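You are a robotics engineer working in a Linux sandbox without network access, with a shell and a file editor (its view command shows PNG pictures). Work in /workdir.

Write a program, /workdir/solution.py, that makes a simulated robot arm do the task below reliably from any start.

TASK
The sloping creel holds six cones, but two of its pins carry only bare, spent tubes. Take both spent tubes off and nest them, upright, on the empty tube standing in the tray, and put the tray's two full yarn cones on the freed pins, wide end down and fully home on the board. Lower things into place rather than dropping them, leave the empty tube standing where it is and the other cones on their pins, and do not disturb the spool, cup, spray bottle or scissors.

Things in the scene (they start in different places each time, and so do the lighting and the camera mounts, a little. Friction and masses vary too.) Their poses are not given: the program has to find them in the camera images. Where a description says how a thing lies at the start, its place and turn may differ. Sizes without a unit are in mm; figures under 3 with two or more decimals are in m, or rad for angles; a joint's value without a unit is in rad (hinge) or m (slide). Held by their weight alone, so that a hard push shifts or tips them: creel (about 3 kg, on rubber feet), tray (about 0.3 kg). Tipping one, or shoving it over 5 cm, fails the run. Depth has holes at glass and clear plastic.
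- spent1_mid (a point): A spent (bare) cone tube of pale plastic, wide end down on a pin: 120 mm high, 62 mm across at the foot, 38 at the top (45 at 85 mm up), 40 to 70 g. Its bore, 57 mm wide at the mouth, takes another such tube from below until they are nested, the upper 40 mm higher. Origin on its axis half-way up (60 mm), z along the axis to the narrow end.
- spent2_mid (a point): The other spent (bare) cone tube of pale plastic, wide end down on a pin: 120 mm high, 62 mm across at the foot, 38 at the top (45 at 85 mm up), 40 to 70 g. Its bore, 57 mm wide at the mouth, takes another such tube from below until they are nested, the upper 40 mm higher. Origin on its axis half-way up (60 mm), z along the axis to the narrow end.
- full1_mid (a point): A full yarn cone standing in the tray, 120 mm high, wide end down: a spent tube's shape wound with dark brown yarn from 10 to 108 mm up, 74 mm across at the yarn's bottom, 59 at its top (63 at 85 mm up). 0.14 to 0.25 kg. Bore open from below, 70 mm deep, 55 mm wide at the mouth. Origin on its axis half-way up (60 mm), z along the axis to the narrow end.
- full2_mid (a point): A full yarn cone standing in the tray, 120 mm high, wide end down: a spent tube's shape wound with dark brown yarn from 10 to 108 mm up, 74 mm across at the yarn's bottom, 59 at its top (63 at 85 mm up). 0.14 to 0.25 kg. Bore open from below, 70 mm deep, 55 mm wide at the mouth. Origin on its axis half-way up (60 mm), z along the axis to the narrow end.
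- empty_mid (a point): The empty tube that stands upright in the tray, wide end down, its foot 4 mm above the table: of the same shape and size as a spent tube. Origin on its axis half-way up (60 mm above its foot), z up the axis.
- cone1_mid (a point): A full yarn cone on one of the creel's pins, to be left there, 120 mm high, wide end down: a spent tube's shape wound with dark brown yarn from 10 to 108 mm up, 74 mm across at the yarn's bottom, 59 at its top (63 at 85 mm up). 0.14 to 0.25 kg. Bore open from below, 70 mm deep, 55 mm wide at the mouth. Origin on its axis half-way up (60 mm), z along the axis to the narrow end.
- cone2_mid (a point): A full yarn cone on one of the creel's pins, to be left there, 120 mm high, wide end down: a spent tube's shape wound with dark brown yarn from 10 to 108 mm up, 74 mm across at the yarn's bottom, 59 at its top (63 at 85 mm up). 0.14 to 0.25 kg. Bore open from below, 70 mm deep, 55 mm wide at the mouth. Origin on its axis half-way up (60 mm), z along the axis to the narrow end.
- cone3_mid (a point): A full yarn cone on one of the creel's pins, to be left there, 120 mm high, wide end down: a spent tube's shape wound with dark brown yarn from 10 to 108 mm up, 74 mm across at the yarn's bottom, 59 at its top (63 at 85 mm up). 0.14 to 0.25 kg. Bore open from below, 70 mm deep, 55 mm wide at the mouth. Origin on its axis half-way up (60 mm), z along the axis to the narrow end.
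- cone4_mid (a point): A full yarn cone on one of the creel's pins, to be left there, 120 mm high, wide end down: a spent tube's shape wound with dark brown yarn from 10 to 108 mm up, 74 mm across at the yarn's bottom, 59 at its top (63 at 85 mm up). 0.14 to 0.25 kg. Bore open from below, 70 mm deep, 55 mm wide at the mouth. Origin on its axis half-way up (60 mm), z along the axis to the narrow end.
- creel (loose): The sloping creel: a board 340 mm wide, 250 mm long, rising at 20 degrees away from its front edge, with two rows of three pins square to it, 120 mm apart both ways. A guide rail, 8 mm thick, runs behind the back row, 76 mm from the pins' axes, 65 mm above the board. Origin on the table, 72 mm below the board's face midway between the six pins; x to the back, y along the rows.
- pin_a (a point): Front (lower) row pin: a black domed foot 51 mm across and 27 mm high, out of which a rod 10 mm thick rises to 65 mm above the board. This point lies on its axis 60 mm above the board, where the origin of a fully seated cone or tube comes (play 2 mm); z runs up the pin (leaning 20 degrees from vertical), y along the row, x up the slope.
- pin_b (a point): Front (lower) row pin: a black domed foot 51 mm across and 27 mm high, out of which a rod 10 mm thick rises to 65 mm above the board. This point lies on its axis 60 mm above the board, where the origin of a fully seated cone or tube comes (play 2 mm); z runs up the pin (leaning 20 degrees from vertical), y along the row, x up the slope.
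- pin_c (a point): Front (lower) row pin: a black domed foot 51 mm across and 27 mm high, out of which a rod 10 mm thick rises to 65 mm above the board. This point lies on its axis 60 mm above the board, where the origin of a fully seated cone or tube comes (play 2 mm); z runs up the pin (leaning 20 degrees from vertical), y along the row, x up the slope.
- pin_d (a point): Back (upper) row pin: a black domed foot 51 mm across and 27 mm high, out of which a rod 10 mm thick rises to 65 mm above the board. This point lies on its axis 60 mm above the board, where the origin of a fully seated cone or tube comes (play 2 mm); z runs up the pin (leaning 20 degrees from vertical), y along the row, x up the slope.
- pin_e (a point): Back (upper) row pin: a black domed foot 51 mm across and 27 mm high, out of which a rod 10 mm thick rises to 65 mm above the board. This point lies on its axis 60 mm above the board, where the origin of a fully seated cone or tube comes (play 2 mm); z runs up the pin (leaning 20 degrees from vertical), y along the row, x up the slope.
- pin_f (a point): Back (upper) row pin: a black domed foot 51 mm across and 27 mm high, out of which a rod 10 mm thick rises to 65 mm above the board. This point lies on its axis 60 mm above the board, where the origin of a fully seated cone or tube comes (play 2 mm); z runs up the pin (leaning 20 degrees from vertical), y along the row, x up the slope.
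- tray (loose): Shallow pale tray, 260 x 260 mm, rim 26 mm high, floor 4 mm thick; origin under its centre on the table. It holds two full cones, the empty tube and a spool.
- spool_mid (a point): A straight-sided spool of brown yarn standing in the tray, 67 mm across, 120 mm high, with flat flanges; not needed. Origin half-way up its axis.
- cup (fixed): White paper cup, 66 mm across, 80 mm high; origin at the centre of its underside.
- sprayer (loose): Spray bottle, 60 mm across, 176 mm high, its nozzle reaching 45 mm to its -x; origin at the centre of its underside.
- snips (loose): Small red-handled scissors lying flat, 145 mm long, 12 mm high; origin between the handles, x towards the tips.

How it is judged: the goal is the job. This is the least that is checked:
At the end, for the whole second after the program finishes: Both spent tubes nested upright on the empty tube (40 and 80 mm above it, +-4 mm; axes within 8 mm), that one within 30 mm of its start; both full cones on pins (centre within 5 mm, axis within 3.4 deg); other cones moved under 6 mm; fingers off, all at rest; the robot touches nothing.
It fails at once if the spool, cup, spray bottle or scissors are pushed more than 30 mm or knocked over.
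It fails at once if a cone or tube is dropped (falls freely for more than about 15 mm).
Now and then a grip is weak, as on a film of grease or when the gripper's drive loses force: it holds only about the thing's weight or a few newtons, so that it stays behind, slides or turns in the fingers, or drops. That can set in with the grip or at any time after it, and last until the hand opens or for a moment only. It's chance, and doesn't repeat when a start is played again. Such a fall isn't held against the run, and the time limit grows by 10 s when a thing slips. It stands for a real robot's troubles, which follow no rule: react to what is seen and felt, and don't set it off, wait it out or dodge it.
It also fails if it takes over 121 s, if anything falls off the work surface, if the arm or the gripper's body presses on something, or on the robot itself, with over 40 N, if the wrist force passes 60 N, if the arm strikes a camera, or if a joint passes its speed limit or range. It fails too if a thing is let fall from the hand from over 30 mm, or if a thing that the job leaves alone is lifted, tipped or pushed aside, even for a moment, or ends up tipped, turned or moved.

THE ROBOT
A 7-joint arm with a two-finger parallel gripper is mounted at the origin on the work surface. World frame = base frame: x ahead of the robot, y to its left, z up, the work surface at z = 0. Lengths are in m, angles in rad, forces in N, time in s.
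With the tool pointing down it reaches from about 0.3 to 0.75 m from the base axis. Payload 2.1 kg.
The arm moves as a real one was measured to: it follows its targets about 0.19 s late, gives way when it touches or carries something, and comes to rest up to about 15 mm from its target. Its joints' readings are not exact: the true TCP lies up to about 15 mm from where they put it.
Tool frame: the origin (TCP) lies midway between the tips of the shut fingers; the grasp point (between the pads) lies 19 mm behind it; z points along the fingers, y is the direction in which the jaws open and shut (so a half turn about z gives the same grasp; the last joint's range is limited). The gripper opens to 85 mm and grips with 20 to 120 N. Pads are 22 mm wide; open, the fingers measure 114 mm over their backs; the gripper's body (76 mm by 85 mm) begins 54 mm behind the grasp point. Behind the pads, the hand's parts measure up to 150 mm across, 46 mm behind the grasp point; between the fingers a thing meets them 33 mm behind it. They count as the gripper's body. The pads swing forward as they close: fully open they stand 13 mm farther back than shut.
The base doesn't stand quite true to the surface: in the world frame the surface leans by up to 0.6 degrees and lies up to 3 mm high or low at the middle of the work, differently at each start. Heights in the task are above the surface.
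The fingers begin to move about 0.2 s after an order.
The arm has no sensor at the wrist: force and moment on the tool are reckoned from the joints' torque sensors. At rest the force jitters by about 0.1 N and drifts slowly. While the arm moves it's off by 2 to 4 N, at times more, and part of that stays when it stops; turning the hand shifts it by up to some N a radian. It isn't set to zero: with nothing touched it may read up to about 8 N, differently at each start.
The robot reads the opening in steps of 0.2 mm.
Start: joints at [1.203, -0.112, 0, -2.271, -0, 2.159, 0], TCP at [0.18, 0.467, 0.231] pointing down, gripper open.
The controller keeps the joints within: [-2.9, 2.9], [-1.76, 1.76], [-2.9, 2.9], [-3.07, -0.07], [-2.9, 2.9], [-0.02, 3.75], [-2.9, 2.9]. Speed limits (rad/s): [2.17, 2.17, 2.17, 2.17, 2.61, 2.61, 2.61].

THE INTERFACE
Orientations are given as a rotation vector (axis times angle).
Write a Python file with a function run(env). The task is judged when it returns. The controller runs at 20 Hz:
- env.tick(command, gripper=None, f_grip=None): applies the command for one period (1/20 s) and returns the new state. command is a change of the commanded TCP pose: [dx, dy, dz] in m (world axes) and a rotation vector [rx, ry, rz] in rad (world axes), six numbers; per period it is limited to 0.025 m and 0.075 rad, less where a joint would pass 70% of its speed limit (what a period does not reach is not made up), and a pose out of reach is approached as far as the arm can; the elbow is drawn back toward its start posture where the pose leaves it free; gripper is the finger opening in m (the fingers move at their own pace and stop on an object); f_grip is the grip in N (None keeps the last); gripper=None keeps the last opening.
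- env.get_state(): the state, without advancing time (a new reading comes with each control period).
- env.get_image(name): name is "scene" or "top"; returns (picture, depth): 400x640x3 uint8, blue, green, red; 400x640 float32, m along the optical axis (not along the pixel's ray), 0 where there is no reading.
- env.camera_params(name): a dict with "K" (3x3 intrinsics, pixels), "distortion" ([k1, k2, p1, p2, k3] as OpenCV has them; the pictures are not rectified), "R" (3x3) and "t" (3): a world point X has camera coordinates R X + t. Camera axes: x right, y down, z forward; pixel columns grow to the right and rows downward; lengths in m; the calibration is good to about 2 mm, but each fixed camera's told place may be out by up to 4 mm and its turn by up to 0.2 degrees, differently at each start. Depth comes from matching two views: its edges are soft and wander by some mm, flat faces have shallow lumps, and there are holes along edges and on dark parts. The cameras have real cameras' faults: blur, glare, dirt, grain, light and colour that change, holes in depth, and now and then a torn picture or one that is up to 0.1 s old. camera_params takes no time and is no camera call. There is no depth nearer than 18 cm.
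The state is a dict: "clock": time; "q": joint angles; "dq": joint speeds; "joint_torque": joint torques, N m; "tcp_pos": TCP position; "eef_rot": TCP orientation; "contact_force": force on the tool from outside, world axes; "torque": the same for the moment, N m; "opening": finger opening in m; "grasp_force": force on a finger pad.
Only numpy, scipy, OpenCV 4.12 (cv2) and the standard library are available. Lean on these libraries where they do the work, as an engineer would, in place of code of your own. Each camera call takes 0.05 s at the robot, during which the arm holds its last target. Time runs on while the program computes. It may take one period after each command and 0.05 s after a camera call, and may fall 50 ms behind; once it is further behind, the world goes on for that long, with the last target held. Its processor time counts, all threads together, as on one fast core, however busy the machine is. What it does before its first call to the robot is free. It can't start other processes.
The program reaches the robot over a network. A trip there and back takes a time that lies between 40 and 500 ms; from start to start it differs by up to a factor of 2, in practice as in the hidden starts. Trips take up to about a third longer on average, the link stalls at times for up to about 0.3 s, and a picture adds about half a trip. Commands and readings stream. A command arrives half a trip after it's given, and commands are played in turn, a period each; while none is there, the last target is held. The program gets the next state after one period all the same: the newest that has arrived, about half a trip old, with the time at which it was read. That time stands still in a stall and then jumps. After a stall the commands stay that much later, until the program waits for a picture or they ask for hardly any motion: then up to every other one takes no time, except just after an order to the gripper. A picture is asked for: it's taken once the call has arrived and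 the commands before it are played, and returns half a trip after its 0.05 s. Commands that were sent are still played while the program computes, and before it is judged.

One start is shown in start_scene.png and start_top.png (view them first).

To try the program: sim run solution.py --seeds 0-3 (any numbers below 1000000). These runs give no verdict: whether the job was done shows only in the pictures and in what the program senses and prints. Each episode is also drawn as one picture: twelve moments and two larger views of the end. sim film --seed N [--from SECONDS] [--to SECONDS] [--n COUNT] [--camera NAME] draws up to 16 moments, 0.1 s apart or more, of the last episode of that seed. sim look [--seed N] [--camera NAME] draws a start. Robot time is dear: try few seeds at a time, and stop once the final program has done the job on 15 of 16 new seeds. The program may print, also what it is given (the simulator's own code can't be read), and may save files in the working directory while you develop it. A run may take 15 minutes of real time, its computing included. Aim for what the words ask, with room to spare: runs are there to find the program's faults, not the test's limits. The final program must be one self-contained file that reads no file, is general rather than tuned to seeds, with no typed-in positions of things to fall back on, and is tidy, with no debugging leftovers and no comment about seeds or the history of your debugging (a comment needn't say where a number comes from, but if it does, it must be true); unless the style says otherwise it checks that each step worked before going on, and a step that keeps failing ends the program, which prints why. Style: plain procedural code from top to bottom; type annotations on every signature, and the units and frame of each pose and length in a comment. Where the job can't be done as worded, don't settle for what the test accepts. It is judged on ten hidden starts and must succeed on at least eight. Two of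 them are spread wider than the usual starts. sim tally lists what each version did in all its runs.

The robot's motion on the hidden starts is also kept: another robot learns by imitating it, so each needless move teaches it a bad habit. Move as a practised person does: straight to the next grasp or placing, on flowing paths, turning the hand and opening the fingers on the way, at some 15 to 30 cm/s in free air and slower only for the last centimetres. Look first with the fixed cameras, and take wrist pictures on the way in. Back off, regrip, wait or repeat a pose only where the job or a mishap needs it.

View /workdir/start_scene.png

View /workdir/start_top.png

```bash
cd /workdir; ls -la; sim --help; nproc; python3 -c "import scipy,numpy,cv2;print(scipy.__version__,numpy.__version__,cv2.__version__)"; python3 -c "import matplotlib"
```

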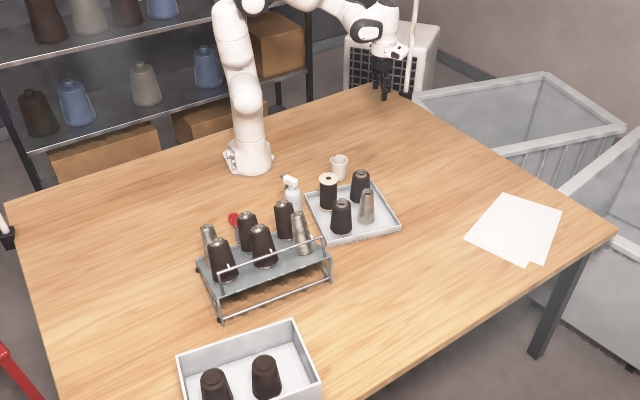

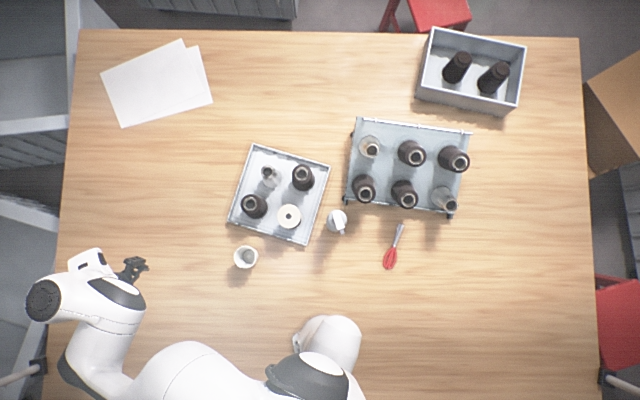

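```text
total 656
drwxr-xr-x  3 agent agent   4096 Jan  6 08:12 .
drwxr-xr-x 23 root  root    4096 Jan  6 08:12 ..
drwxr-xr-x  2 agent agent   4096 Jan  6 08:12 pics
-rw-r--r--  1 agent agent 301914 Jan  1  1970 start_scene.png
-rw-r--r--  1 agent agent 356043 Jan  1  1970 start_top.png
usage: sim [-h] {run,look,film,tally} ...

positional arguments:
  {run,look,film,tally}

options:
  -h, --help            show this help message and exit
4
1.16.1 2.3.5 4.12.0
Traceback (most recent call last):
  File "<string>", line 1, in <module>
    import matplotlib
ModuleNotFoundError: No module named 'matplotlib'
```

```bash
cd /workdir; for c in run look film tally; do sim $c --help; done; mkdir -p data; cat > grab.py <<'E'
import numpy as np, pickle, time, os
def run(env):
    d={'state':env.get_state()}
    for n in ('top','scene'):
        d[n+'_p']=env.camera_params(n)
        d[n]=[env.get_image(n) for _ in range(3)]
    d['end']=env.get_state()
    print(d['state'],d['end']['clock'],d['top_p'],d['scene_p'])
    pickle.dump(d,open('data/g%d.pkl'%(time.time()*1000),'wb'))
E
time sim run grab.py --seeds 0-1; ls data pics
```

```text
usage: sim run [-h] [--seeds SEEDS] [--film] program

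positional arguments:
  program

options:
  -h, --help     show this help message and exit
  --seeds SEEDS
  --film
usage: sim look [-h] [--seed SEED] [--camera CAMERA]

options:
  -h, --help       show this help message and exit
  --seed SEED
  --camera CAMERA
usage: sim film [-h] [--seed SEED] [--from START] [--to STOP] [--n N]
                [--camera CAMERA]

options:
  -h, --help       show this help message and exit
  --seed SEED
  --from START
  --to STOP
  --n N
  --camera CAMERA
usage: sim tally [-h] [program]

positional arguments:
  program

options:
  -h, --help  show this help message and exit
seed 0: ran (4.33 s)
  peaks (forces smoothed over 0.04 s; joint_speed as a share of its limit): {'wrist_N': 0.05, 'joint_speed': 0.0}
  printed:
    {'clock': 0.0, 'q': array([ 1.20299843e+00, -1.11665605e-01,  3.01187961e-06, -2.27001986e+00,
           -3.35810494e-07,  2.15923226e+00,  3.09010989e-06]), 'dq': array([-1.95404584e-03, -7.21676517e-04, -1.80335580e-03,  1.40307713e-05,
            9.19353977e-04,  2.62032235e-03,  1.54685615e-04]), 'joint_torque': array([  0.54804859, -27.26835395,   0.44825385,  22.47790038,
             0.80707422,   2.08080571,  -0.07639706]), 'tcp_pos': array([0.17990654, 0.46689109, 0.23170428]), 'eef_rot': array([-2.58979649e+00, -1.77748105e+00, -1.13747393e-03]), 'contact_force': array([ 1.70885575,  1.43571485, -2.28689191]), 'torque': array([ 0.17911918, -0.3912277 , -0.11306129]), 'grasp_force': 0.0, 'opening': 0.085405} 2.8667 {'K': array([[392.41,   0.  , 322.59],
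           [  0.  , 391.91, 199.52],
           [  0.  ,   0.  ,   1.  ]]), 'distortion': array([-5.412e-02,  6.110e-02, -9.800e-04, -9.000e-05, -2.060e-02]), 'R': array([[-0.00589059, -0.99997626, -0.00357427],
           [-0.98706098,  0.00638719, -0.16021804],
           [ 0.16023707,  0.00258424, -0.98707518]]), 't': array([-0.00357472,  0.44766813,  1.18283893])} {'K': array([[513.88888889,   0.        , 319.5       ],
           [  0.        , 513.88888889, 199.5       ],
           [  0.        ,   0.        ,   1.        ]]), 'distortion': array([0., 0., 0., 0., 0.]), 'R': array([[ 0.54616793,  0.83764432,  0.00725107],
           [ 0.54149824, -0.34644136, -0.76600133],
           [-0.6391246 ,  0.42229181, -0.64279809]]), 't': array([-0.24072824, -0.14296103,  2.00296347])}
seed 1: ran (3.96 s)
  peaks (forces smoothed over 0.04 s; joint_speed as a share of its limit): {'wrist_N': 0.04, 'joint_speed': 0.0}
  printed:
    {'clock': 0.0, 'q': array([ 1.20300017e+00, -1.11658384e-01,  3.34346894e-07, -2.27001808e+00,
            1.12203176e-07,  2.15923732e+00, -6.63124037e-07]), 'dq': array([-1.63622097e-03, -7.13380046e-05,  1.98380247e-03,  1.53338923e-03,
            9.84033257e-04,  1.58440678e-03,  1.03055685e-03]), 'joint_torque': array([  0.20778717, -26.27723145,   0.14273608,  23.43155138,
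             0.59079521,   2.88986376,  -0.07802997]), 'tcp_pos': array([0.17990739, 0.46689231, 0.23170192]), 'eef_rot': array([-2.58979392e+00, -1.77748420e+00, -1.13638020e-03]), 'contact_force': array([-0.29694946, -2.68681089, -0.62526972]), 'torque': array([-0.1092252 ,  0.02549954, -0.10517232]), 'grasp_force': 0.0, 'opening': 0.085405} 2.5333 {'K': array([[392.41,   0.  , 322.59],
           [  0.  , 391.91, 199.52],
           [  0.  ,   0.  ,   1.  ]]), 'distortion': array([-5.412e-02,  6.110e-02, -9.800e-04, -9.000e-05, -2.060e-02]), 'R': array([[-0.01999828, -0.99979781, -0.00209817],
           [-0.98681517,  0.02007563, -0.16060134],
           [ 0.16061099, -0.00114125, -0.98701713]]), 't': array([0.01550881, 0.44655617, 1.20457138])} {'K': array([[513.88888889,   0.        , 319.5       ],
           [  0.        , 513.88888889, 199.5       ],
           [  0.        ,   0.        ,   1.        ]]), 'distortion': array([0., 0., 0., 0., 0.]), 'R': array([[ 0.55888141,  0.82924504,  0.00205638],
           [ 0.51807715, -0.34722699, -0.78168375],
           [-0.64749334,  0.43793388, -0.62367162]]), 't': array([-0.25323474, -0.13517075,  1.99019297])}
2 run
data:
g1799223242464.pkl
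g1799223243067.pkl

pics:

real	0m14.239s
user	0m0.020s
sys	0m0.008s
```

```bash
cd /workdir; sim run grab.py --seeds 2-7 | grep -v -e '^  *[\[0-9-]' | cut -c1-100; ls data pics; cat > v.py <<'E'
import pickle,glob,cv2,numpy as np
fs=sorted(glob.glob('data/g*.pkl'))
for n in('top','scene'):
    im=[pickle.load(open(f,'rb'))[n][0][0] for f in fs]
    cv2.imwrite(f'all_{n}.png',np.vstack([np.hstack(im[i:i+2]) for i in range(0,8,2)]))
def cloud(p,dep):
    v,u=np.mgrid[:400,:640]
    xy=cv2.undistortPoints(np.stack([u,v],-1).reshape(-1,1,2).astype(np.float32),p['K'],p['distortion']).reshape(400,640,2)
    c=np.dstack([xy*dep[...,None],dep])
    return (c-p['t'])@p['R']
d=pickle.load(open(fs[0],'rb'))
o=[]
for n,(x,y) in (('top',(210,90)),('scene',(160,140))):
    im,dep=d[n][0]
    P=cloud(d[n+'_p'],dep)
    h=cv2.applyColorMap(np.clip((P[...,2]+.01)/.24*255,0,255).astype(np.uint8),cv2.COLORMAP_TURBO);h[dep==0]=0
    o.append(np.hstack([cv2.resize(a[y:y+190,x:x+280],None,fx=3.4,fy=3.4,interpolation=cv2.INTER_NEAREST) for a in(im,h)]))
cv2.imwrite('z.png',np.vstack(o))
E
python3 v.py
```

View /workdir/all_top.png

View /workdir/all_scene.png

View /workdir/z.png

```text
seed 2: ran (4.16 s)
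  peaks (forces smoothed over 0.04 s; joint_speed as a share of its limit): {'wrist_N': 0.04, 'joint
  printed:
    {'clock': 0.0, 'q': array([ 1.20300295e+00, -1.11664884e-01, -3.55462460e-07, -2.27002120e+00,
seed 3: ran (3.83 s)
  peaks (forces smoothed over 0.04 s; joint_speed as a share of its limit): {'wrist_N': 0.04, 'joint
  printed:
    {'clock': 0.0, 'q': array([ 1.20300131e+00, -1.11664931e-01, -4.60087482e-05, -2.27002165e+00,
seed 4: ran (3.61 s)
  peaks (forces smoothed over 0.04 s; joint_speed as a share of its limit): {'wrist_N': 0.04, 'joint
  printed:
    {'clock': 0.0, 'q': array([ 1.20300080e+00, -1.11658172e-01,  1.02949664e-06, -2.27001471e+00,
seed 5: ran (3.55 s)
  peaks (forces smoothed over 0.04 s; joint_speed as a share of its limit): {'wrist_N': 0.04, 'joint
  printed:
    {'clock': 0.0, 'q': array([ 1.20300136e+00, -1.11667561e-01,  6.00982321e-07, -2.27002476e+00,
seed 6: ran (4.03 s)
  peaks (forces smoothed over 0.04 s; joint_speed as a share of its limit): {'wrist_N': 0.04, 'joint
  printed:
    {'clock': 0.0, 'q': array([ 1.20299814e+00, -1.11662441e-01,  5.61963867e-07, -2.27001840e+00,
seed 7: ran (4.27 s)
  peaks (forces smoothed over 0.04 s; joint_speed as a share of its limit): {'wrist_N': 0.04, 'joint
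  printed:
    {'clock': 0.0, 'q': array([ 1.20299896e+00, -1.11666138e-01, -1.13322034e-05, -2.27002640e+00,
6 run
data:
g1799223242464.pkl
g1799223243067.pkl
g1799223269213.pkl
g1799223269497.pkl
g1799223269661.pkl
g1799223270323.pkl
g1799223283312.pkl
g1799223283982.pkl

pics:
```

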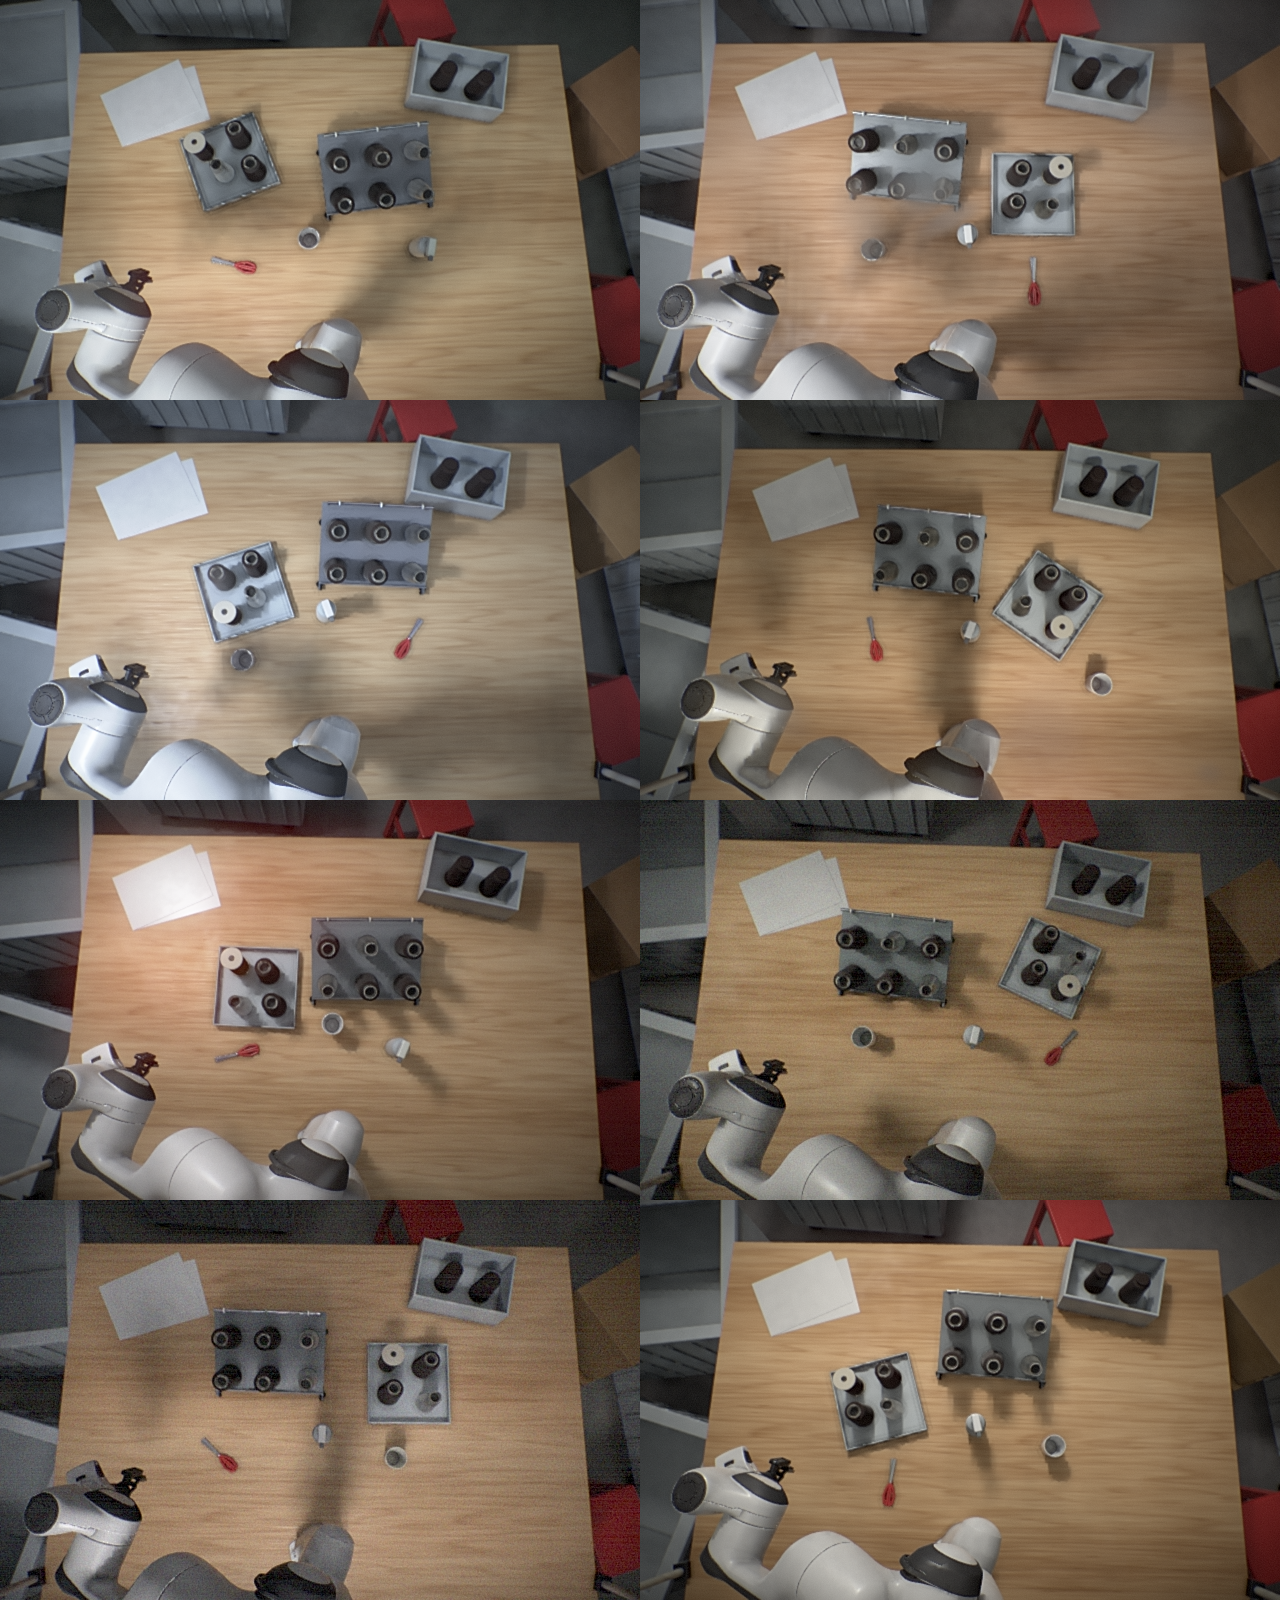

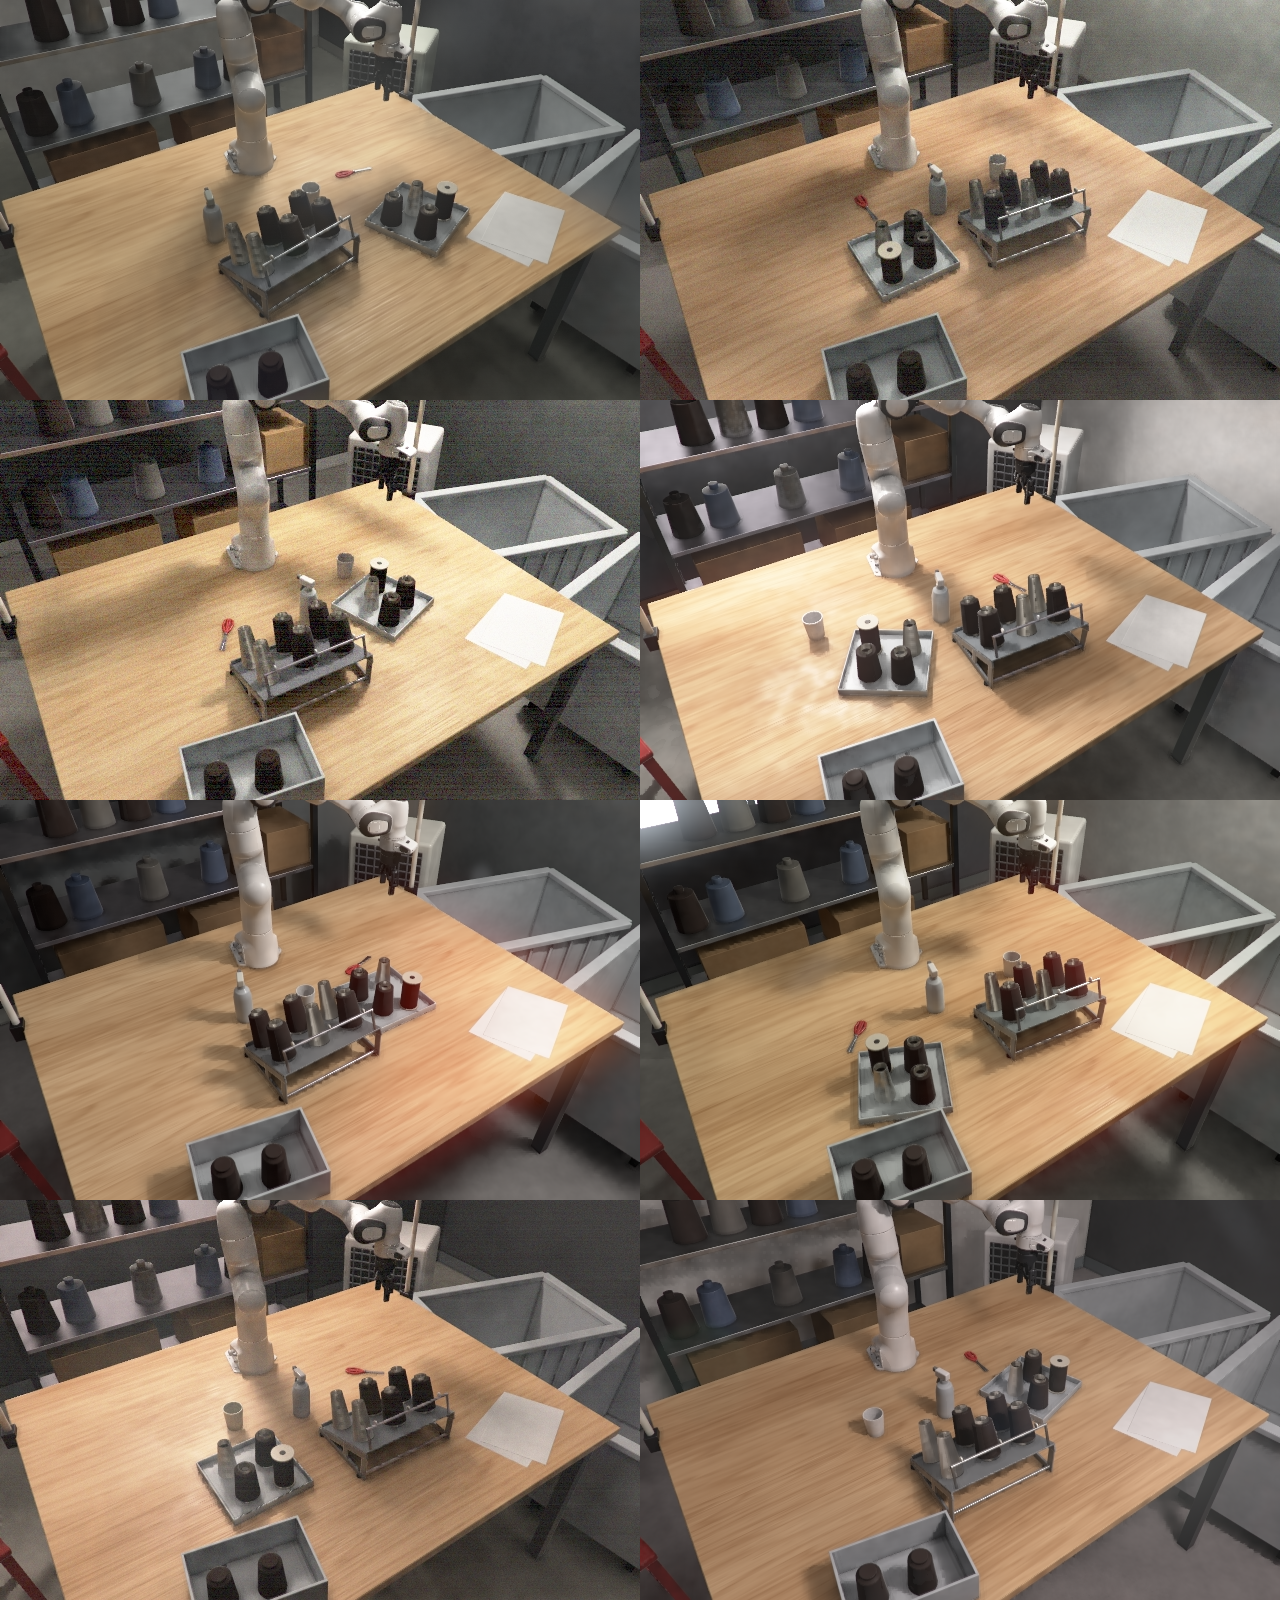

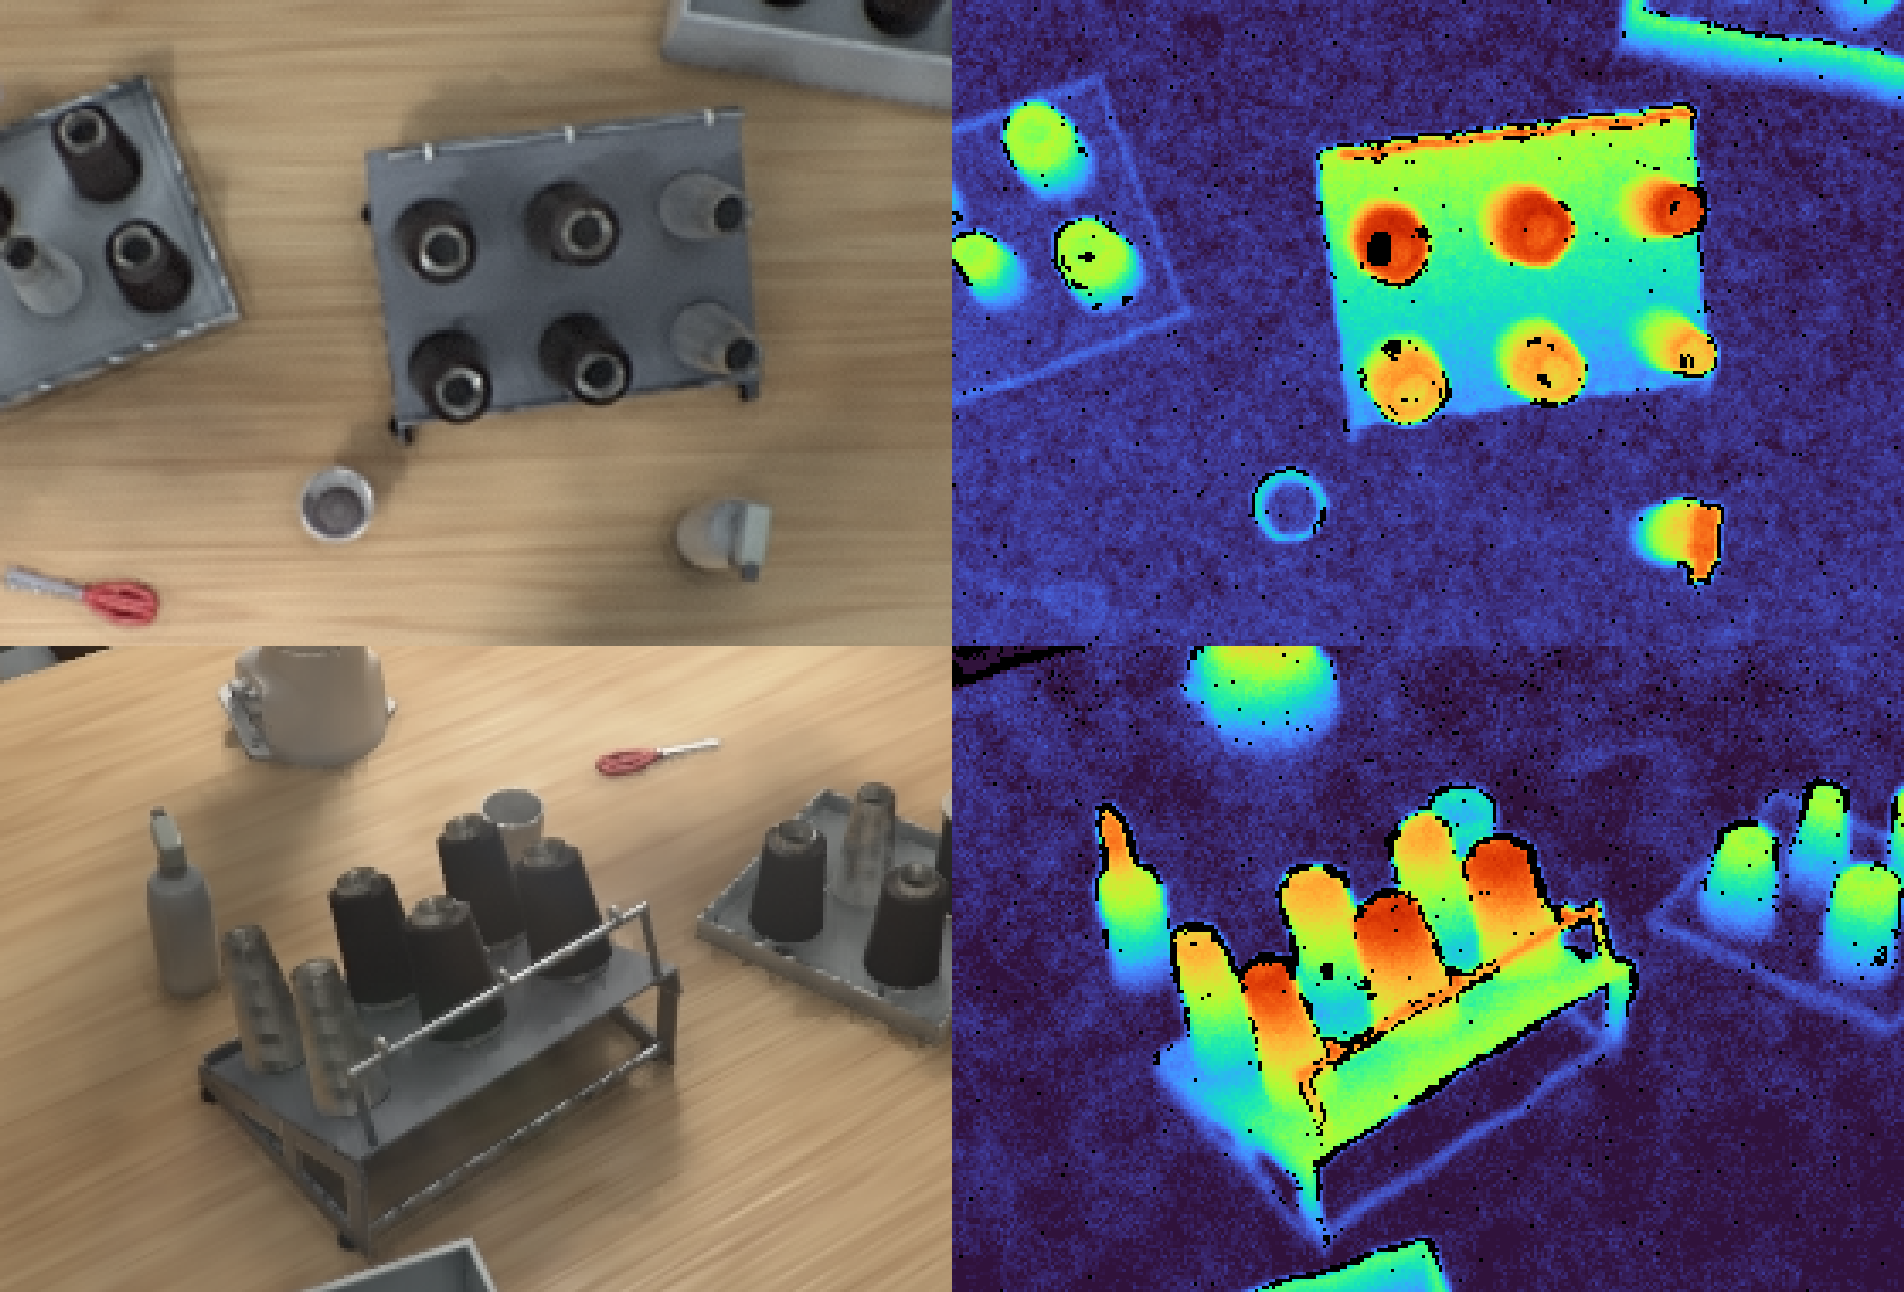

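```bash
cd /workdir; cat > probe.py <<'E'
import numpy as np, pickle, time
from scipy.spatial.transform import Rotation as Ro
def run(env):
    s=env.get_state(); P=[s['tcp_pos'].copy(),Ro.from_rotvec(s['eef_rot'])]
    log=[];shots=[]
    def tick(p,R,g=None):
        s=env.tick(np.r_[p-P[0],(R*P[1].inv()).as_rotvec()],gripper=g);P[:]=p,R
        log.append((p,R.as_rotvec(),s));return s
    def go(p,yaw,tilt=0,g=None,hold=20):
        p=np.array(p);R=Ro.from_euler('y',-tilt,degrees=True)*Ro.from_euler('xz',[180,yaw],degrees=True)
        p0,R0=P;w=(R*R0.inv()).as_rotvec()
        n=int(max(np.linalg.norm(p-p0)/.2,np.linalg.norm(w)/.7,.6)*20)
        for i in range(1,n+1):
            u=i/n;u=u*u*(3-2*u);tick(p0+(p-p0)*u,Ro.from_rotvec(w*u)*R0,g)
        for i in range(hold):s=tick(p,R)
        shots.append(dict(s=s,top=env.get_image('top'),scene=env.get_image('scene'),i=len(log)))
    shots.append(dict(s=s,top=env.get_image('top'),scene=env.get_image('scene'),i=0))
    go([.4,.35,.32],45)
    go([.55,.2,.3],0)
    go([.55,.2,.3],90)
    go([.55,.2,.3],140,g=.06)
    go([.55,0,.3],50,g=.085)
    go([.55,-.2,.3],0,20)
    go([.555,-.2,.3],0,20)
    go([.555,-.195,.3],0,20)
    go([.55,-.2,.3],-45,20,g=.045)
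    go([.55,-.2,.3],-90,0,g=.085)
    go([.55,-.2,.3],-150,0,g=.085)
    go([.65,-.3,.3],-40,0,g=.085)
    go([.4,-.2,.3],-40,0,g=.065)
    pickle.dump(dict(log=log,shots=shots,top_p=env.camera_params('top'),scene_p=env.camera_params('scene')),open('data/p%d.pkl'%(time.time()*1000),'wb'))
E
sim run probe.py --seeds 0-1; ls . pics
cat > a.py <<'E'
import pickle,glob,cv2,numpy as np
from scipy.spatial.transform import Rotation as Ro
np.set_printoptions(precision=1,suppress=True,linewidth=170)
for f in sorted(glob.glob('data/p*.pkl')):
    d=pickle.load(open(f,'rb'));L=d['log']
    for s in d['shots'][1:]:
        p,r,st=L[s['i']-1]
        print(round(st['clock'],2),s['i'],p*1e3,(st['tcp_pos']-p)*1e3,np.degrees((Ro.from_rotvec(st['eef_rot'])*Ro.from_rotvec(r).inv()).as_rotvec()),st['contact_force'],st['opening'])
for p,r,st in L[:d['shots'][2]['i']:2]:print(round(st['clock'],2),p*1e3,st['tcp_pos']*1e3,st['contact_force'])
for n in('top','scene'):
    o=[]
    for s in d['shots'][:12]:
        c=d[n+'_p'];u=cv2.projectPoints((s['s']['tcp_pos']+[0,0,.08])[None],cv2.Rodrigues(c['R'])[0],c['t'],c['K'],c['distortion'])[0].ravel()
        im=cv2.getRectSubPix(s[n][0],(130,130),tuple(map(float,u)));o.append(cv2.resize(im,None,fx=3,fy=3,interpolation=cv2.INTER_CUBIC))
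    cv2.imwrite(f'h_{n}.png',np.vstack([np.hstack(o[i:i+4]) for i in(0,4,8)]))
E
python3 a.py
```

View /workdir/h_scene.png

View /workdir/h_top.png

```text
seed 0: ran (47.91 s)
  peaks (forces smoothed over 0.04 s; joint_speed as a share of its limit): {'wrist_N': 1.38, 'joint_speed': 0.53}
seed 1: ran (45.63 s, 0.09 s of it while the program computed)
  peaks (forces smoothed over 0.04 s; joint_speed as a share of its limit): {'wrist_N': 1.35, 'joint_speed': 0.55}
seed 0 drawn, picture: /workdir/pics/film_10_0.png
seed 1 drawn, picture: /workdir/pics/film_10_1.png
2 run
.:
all_scene.png
all_top.png
data
grab.py
pics
probe.py
start_scene.png
start_top.png
v.py
z.png

pics:
film_10_0.png
film_10_1.png
3.07 46 [400. 350. 320.] [-2.5  1.4 -3.5] [ 1.  -0.  -0.6] [-1.7 -1.8  0.2] 0.085405
6.08 88 [550. 200. 300.] [-1.9 -5.1 -2.8] [-1.  -0.4  1.1] [-4.1 -2.  -0.2] 0.085405
10.22 152 [550. 200. 300.] [-2.9 -1.1 -3.1] [-0.3 -0.1 -0.8] [ 0.3 -2.4 -0.8] 0.085405
13.32 196 [550. 200. 300.] [-3.  -0.7 -3.2] [-0.1 -0.  -0.9] [ 1.7  0.4 -0.2] 0.059985
17.48 260 [550.   0. 300.] [ 6.5 -0.7 -2.9] [-0.1  0.8  0.9] [-0.5 -1.  -0.3] 0.08494
20.67 306 [ 550. -200.  300.] [ 4.  -4.2 -4.1] [-0.8  1.5  1.1] [-2.6 -3.7 -0.7] 0.08494
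23.18 338 [ 555. -200.  300.] [ 0.1 -2.2 -3.3] [-0.7  1.3  0.9] [-4.2 -0.9 -0. ] 0.08494
25.73 370 [ 555. -195.  300.] [ 1.7 -2.9 -3.1] [-0.7  1.3  1.1] [-2.7 -1.8 -0.8] 0.08494
28.69 412 [ 550. -200.  300.] [ 4.  -4.1 -3.8] [-0.8  1.2  1.3] [-4.2 -0.7 -1.9] 0.04495
31.82 456 [ 550. -200.  300.] [ 0.1  4.2 -3.9] [ 1.  -0.9  0.7] [-6.3  2.5 -0.6] 0.08494
35.16 505 [ 550. -200.  300.] [-0.8  3.6 -4.1] [ 0.9 -0.7  0.7] [-1.2  3.5 -0.3] 0.08494
39.76 579 [ 650. -300.  300.] [ 0.9  4.6 -2.6] [ 0.4 -0.7 -0.9] [-5.2  0.5 -0.7] 0.08494
43.19 625 [ 400. -200.  300.] [ 1.2 -3.4 -0.8] [-0.9  1.8 -0.4] [-4.3  0.4  0.4] 0.064945
3.11 46 [400. 350. 320.] [-2.6  1.5 -3.5] [ 1.1 -0.  -0.6] [ 4.2  1.4 -3.2] 0.085405
6.38 88 [550. 200. 300.] [-1.9 -5.  -2.8] [-1.  -0.4  1.2] [ 5.2 -1.8 -3.2] 0.085405
10.57 152 [550. 200. 300.] [-2.9 -1.1 -3.2] [-0.3 -0.1 -0.8] [ 0.   1.4 -2.5] 0.085405
13.86 196 [550. 200. 300.] [-3.  -0.6 -3.2] [-0.1 -0.  -0.9] [-3.5 -1.  -2.8] 0.059985
18.13 260 [550.   0. 300.] [ 6.5 -0.6 -2.9] [-0.1  0.8  0.9] [ 2.7  3.4 -2.3] 0.08494
21.45 306 [ 550. -200.  300.] [ 4.  -4.2 -4.1] [-0.8  1.5  1.1] [ 3.8  0.3 -0.9] 0.08494
24.06 338 [ 555. -200.  300.] [ 0.1 -2.2 -3.4] [-0.7  1.3  0.9] [ 4.1 -2.8 -2.8] 0.08494
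26.92 370 [ 555. -195.  300.] [ 1.8 -2.9 -3.1] [-0.7  1.3  1.2] [ 3.4 -3.6 -2.5] 0.08494
30.34 412 [ 550. -200.  300.] [ 4.  -4.1 -3.8] [-0.8  1.2  1.4] [ 5.  -3.9 -1.2] 0.04495
33.58 456 [ 550. -200.  300.] [ 0.2  4.5 -4.1] [ 1.  -0.9  0.8] [ 0.  -5.9 -3.7] 0.08494
37.34 505 [ 550. -200.  300.] [-0.8  3.5 -4.1] [ 0.9 -0.7  0.7] [-2.3 -5.9 -2.6] 0.08494
42.05 579 [ 650. -300.  300.] [ 1.   4.6 -2.6] [ 0.4 -0.7 -0.9] [ 3.5 -4.3 -3.6] 0.08494
45.35 625 [ 400. -200.  300.] [ 1.2 -3.3 -0.7] [-0.9  1.8 -0.4] [ 3.9 -4.8 -3.2] 0.064945
0.91 [180.9 466.4 232.1] [179.9 466.9 231.7] [ 1.7  1.  -2.3]
1.0 [188.  462.6 235. ] [179.9 466.9 231.7] [ 1.8  1.  -2.3]
1.07 [201.2 455.6 240.2] [179.9 466.9 231.7] [ 1.8  1.  -2.2]
1.17 [219.2 446.  247.5] [179.9 466.9 231.7] [ 1.8  1.  -2.3]
1.25 [240.8 434.6 256.1] [179.9 466.9 231.7] [ 1.9  1.  -2.3]
1.4 [264.8 421.8 265.7] [181.6 466.2 231.7] [ 0.2  4.  -4. ]
1.5 [290.  408.4 275.9] [187.8 463.8 231.8] [-0.8  4.3 -3.3]
1.57 [315.1 395.1 286. ] [196.8 460.2 232.8] [-1.   2.9 -2.9]
1.67 [339.1 382.3 295.6] [212.4 453.1 236.5] [-1.3  4.  -4.1]
1.79 [360.7 370.9 304.2] [239.7 439.6 246.3] [ 0.6  2.7 -4.7]
1.86 [378.7 361.3 311.5] [256.  431.2 253.1] [ 1.   2.7 -3.4]
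2.01 [391.9 354.3 316.7] [294.3 410.1 269.9] [ 0.3  1.8 -2.8]
2.06 [399.  350.5 319.6] [306.9 402.9 275.4] [ 0.6  1.3 -4.1]
2.16 [400. 350. 320.] [330.6 388.6 286.5] [ 3.   1.8 -4. ]
2.29 [400. 350. 320.] [357.7 370.8 300.9] [ 1.8  1.3 -2.9]
2.41 [400. 350. 320.] [376.8 358.7 310.9] [ 2.1  0.7 -3. ]
2.51 [400. 350. 320.] [388.4 352.3 316.1] [ 2.9 -0.2 -2.5]
2.56 [400. 350. 320.] [392.1 350.6 317.4] [ 3.5  1.  -2.8]
2.68 [400. 350. 320.] [396.6 349.7 318.1] [ 2.1  0.9 -3.4]
2.8 [400. 350. 320.] [397.4 350.6 317.1] [ 2.1  0.6 -3.2]
2.88 [400. 350. 320.] [397.4 351.2 316.6] [ 2.6  0.6 -2.8]
3.0 [400. 350. 320.] [397.3 351.6 316.3] [ 3.3  1.3 -2.7]
3.06 [400. 350. 320.] [397.3 351.6 316.4] [ 4.2  1.5 -3.1]
4.29 [400.9 349.1 319.9] [397.9 350.9 316.9] [ 1.9  1.4 -3. ]
4.43 [407.6 342.4 319. ] [397.9 350.9 316.9] [ 1.8  1.4 -3.1]
4.53 [419.7 330.3 317.4] [397.9 350.9 316.9] [ 1.8  1.4 -3.1]
4.61 [435.9 314.1 315.2] [397.9 350.9 316.9] [ 1.8  1.4 -3.1]
4.72 [454.8 295.2 312.7] [397.9 350.8 316.8] [ 1.8  1.5 -2.8]
4.83 [475. 275. 310.] [399.  349.6 316.7] [ 2.2  1.6 -3.2]
4.94 [495.2 254.8 307.3] [403.3 344.8 316.2] [-0.2  3.3 -3.7]
5.01 [514.1 235.9 304.8] [408.4 339.1 315.6] [ 1.4  2.9 -3.1]
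5.12 [530.3 219.7 302.6] [422.9 323.1 314.1] [ 2.2  2.1 -3.3]
5.22 [542.4 207.6 301. ] [438.4 305.7 312.3] [ 3.6  1.5 -1.6]
5.33 [549.1 200.9 300.1] [461.  280.  309.7] [ 2.3  1.5 -2.8]
5.38 [550. 200. 300.] [471.  268.5 308.5] [ 3.6  1.6 -2.2]
5.54 [550. 200. 300.] [501.3 234.1 304.7] [ 3.9 -0.1 -3.3]
5.64 [550. 200. 300.] [518.2 215.6 302.3] [ 3.8 -1.3 -3.1]
5.72 [550. 200. 300.] [529.  204.5 300.6] [ 5.7 -1.6 -2.6]
5.84 [550. 200. 300.] [541.5 193.1 298.1] [ 6.1 -1.8 -2.6]
5.93 [550. 200. 300.] [546.1 190.3 296.9] [ 4.6 -2.  -3.4]
6.03 [550. 200. 300.] [547.9 190.8 296.4] [ 3.3 -0.2 -3.3]
6.13 [550. 200. 300.] [548.1 193.  296.6] [ 3.8 -2.2 -4.2]
6.23 [550. 200. 300.] [548.  194.5 297. ] [ 4.9 -3.2 -3.6]
6.3 [550. 200. 300.] [548.  195.  297.1] [ 4.8 -1.7 -3.7]
```

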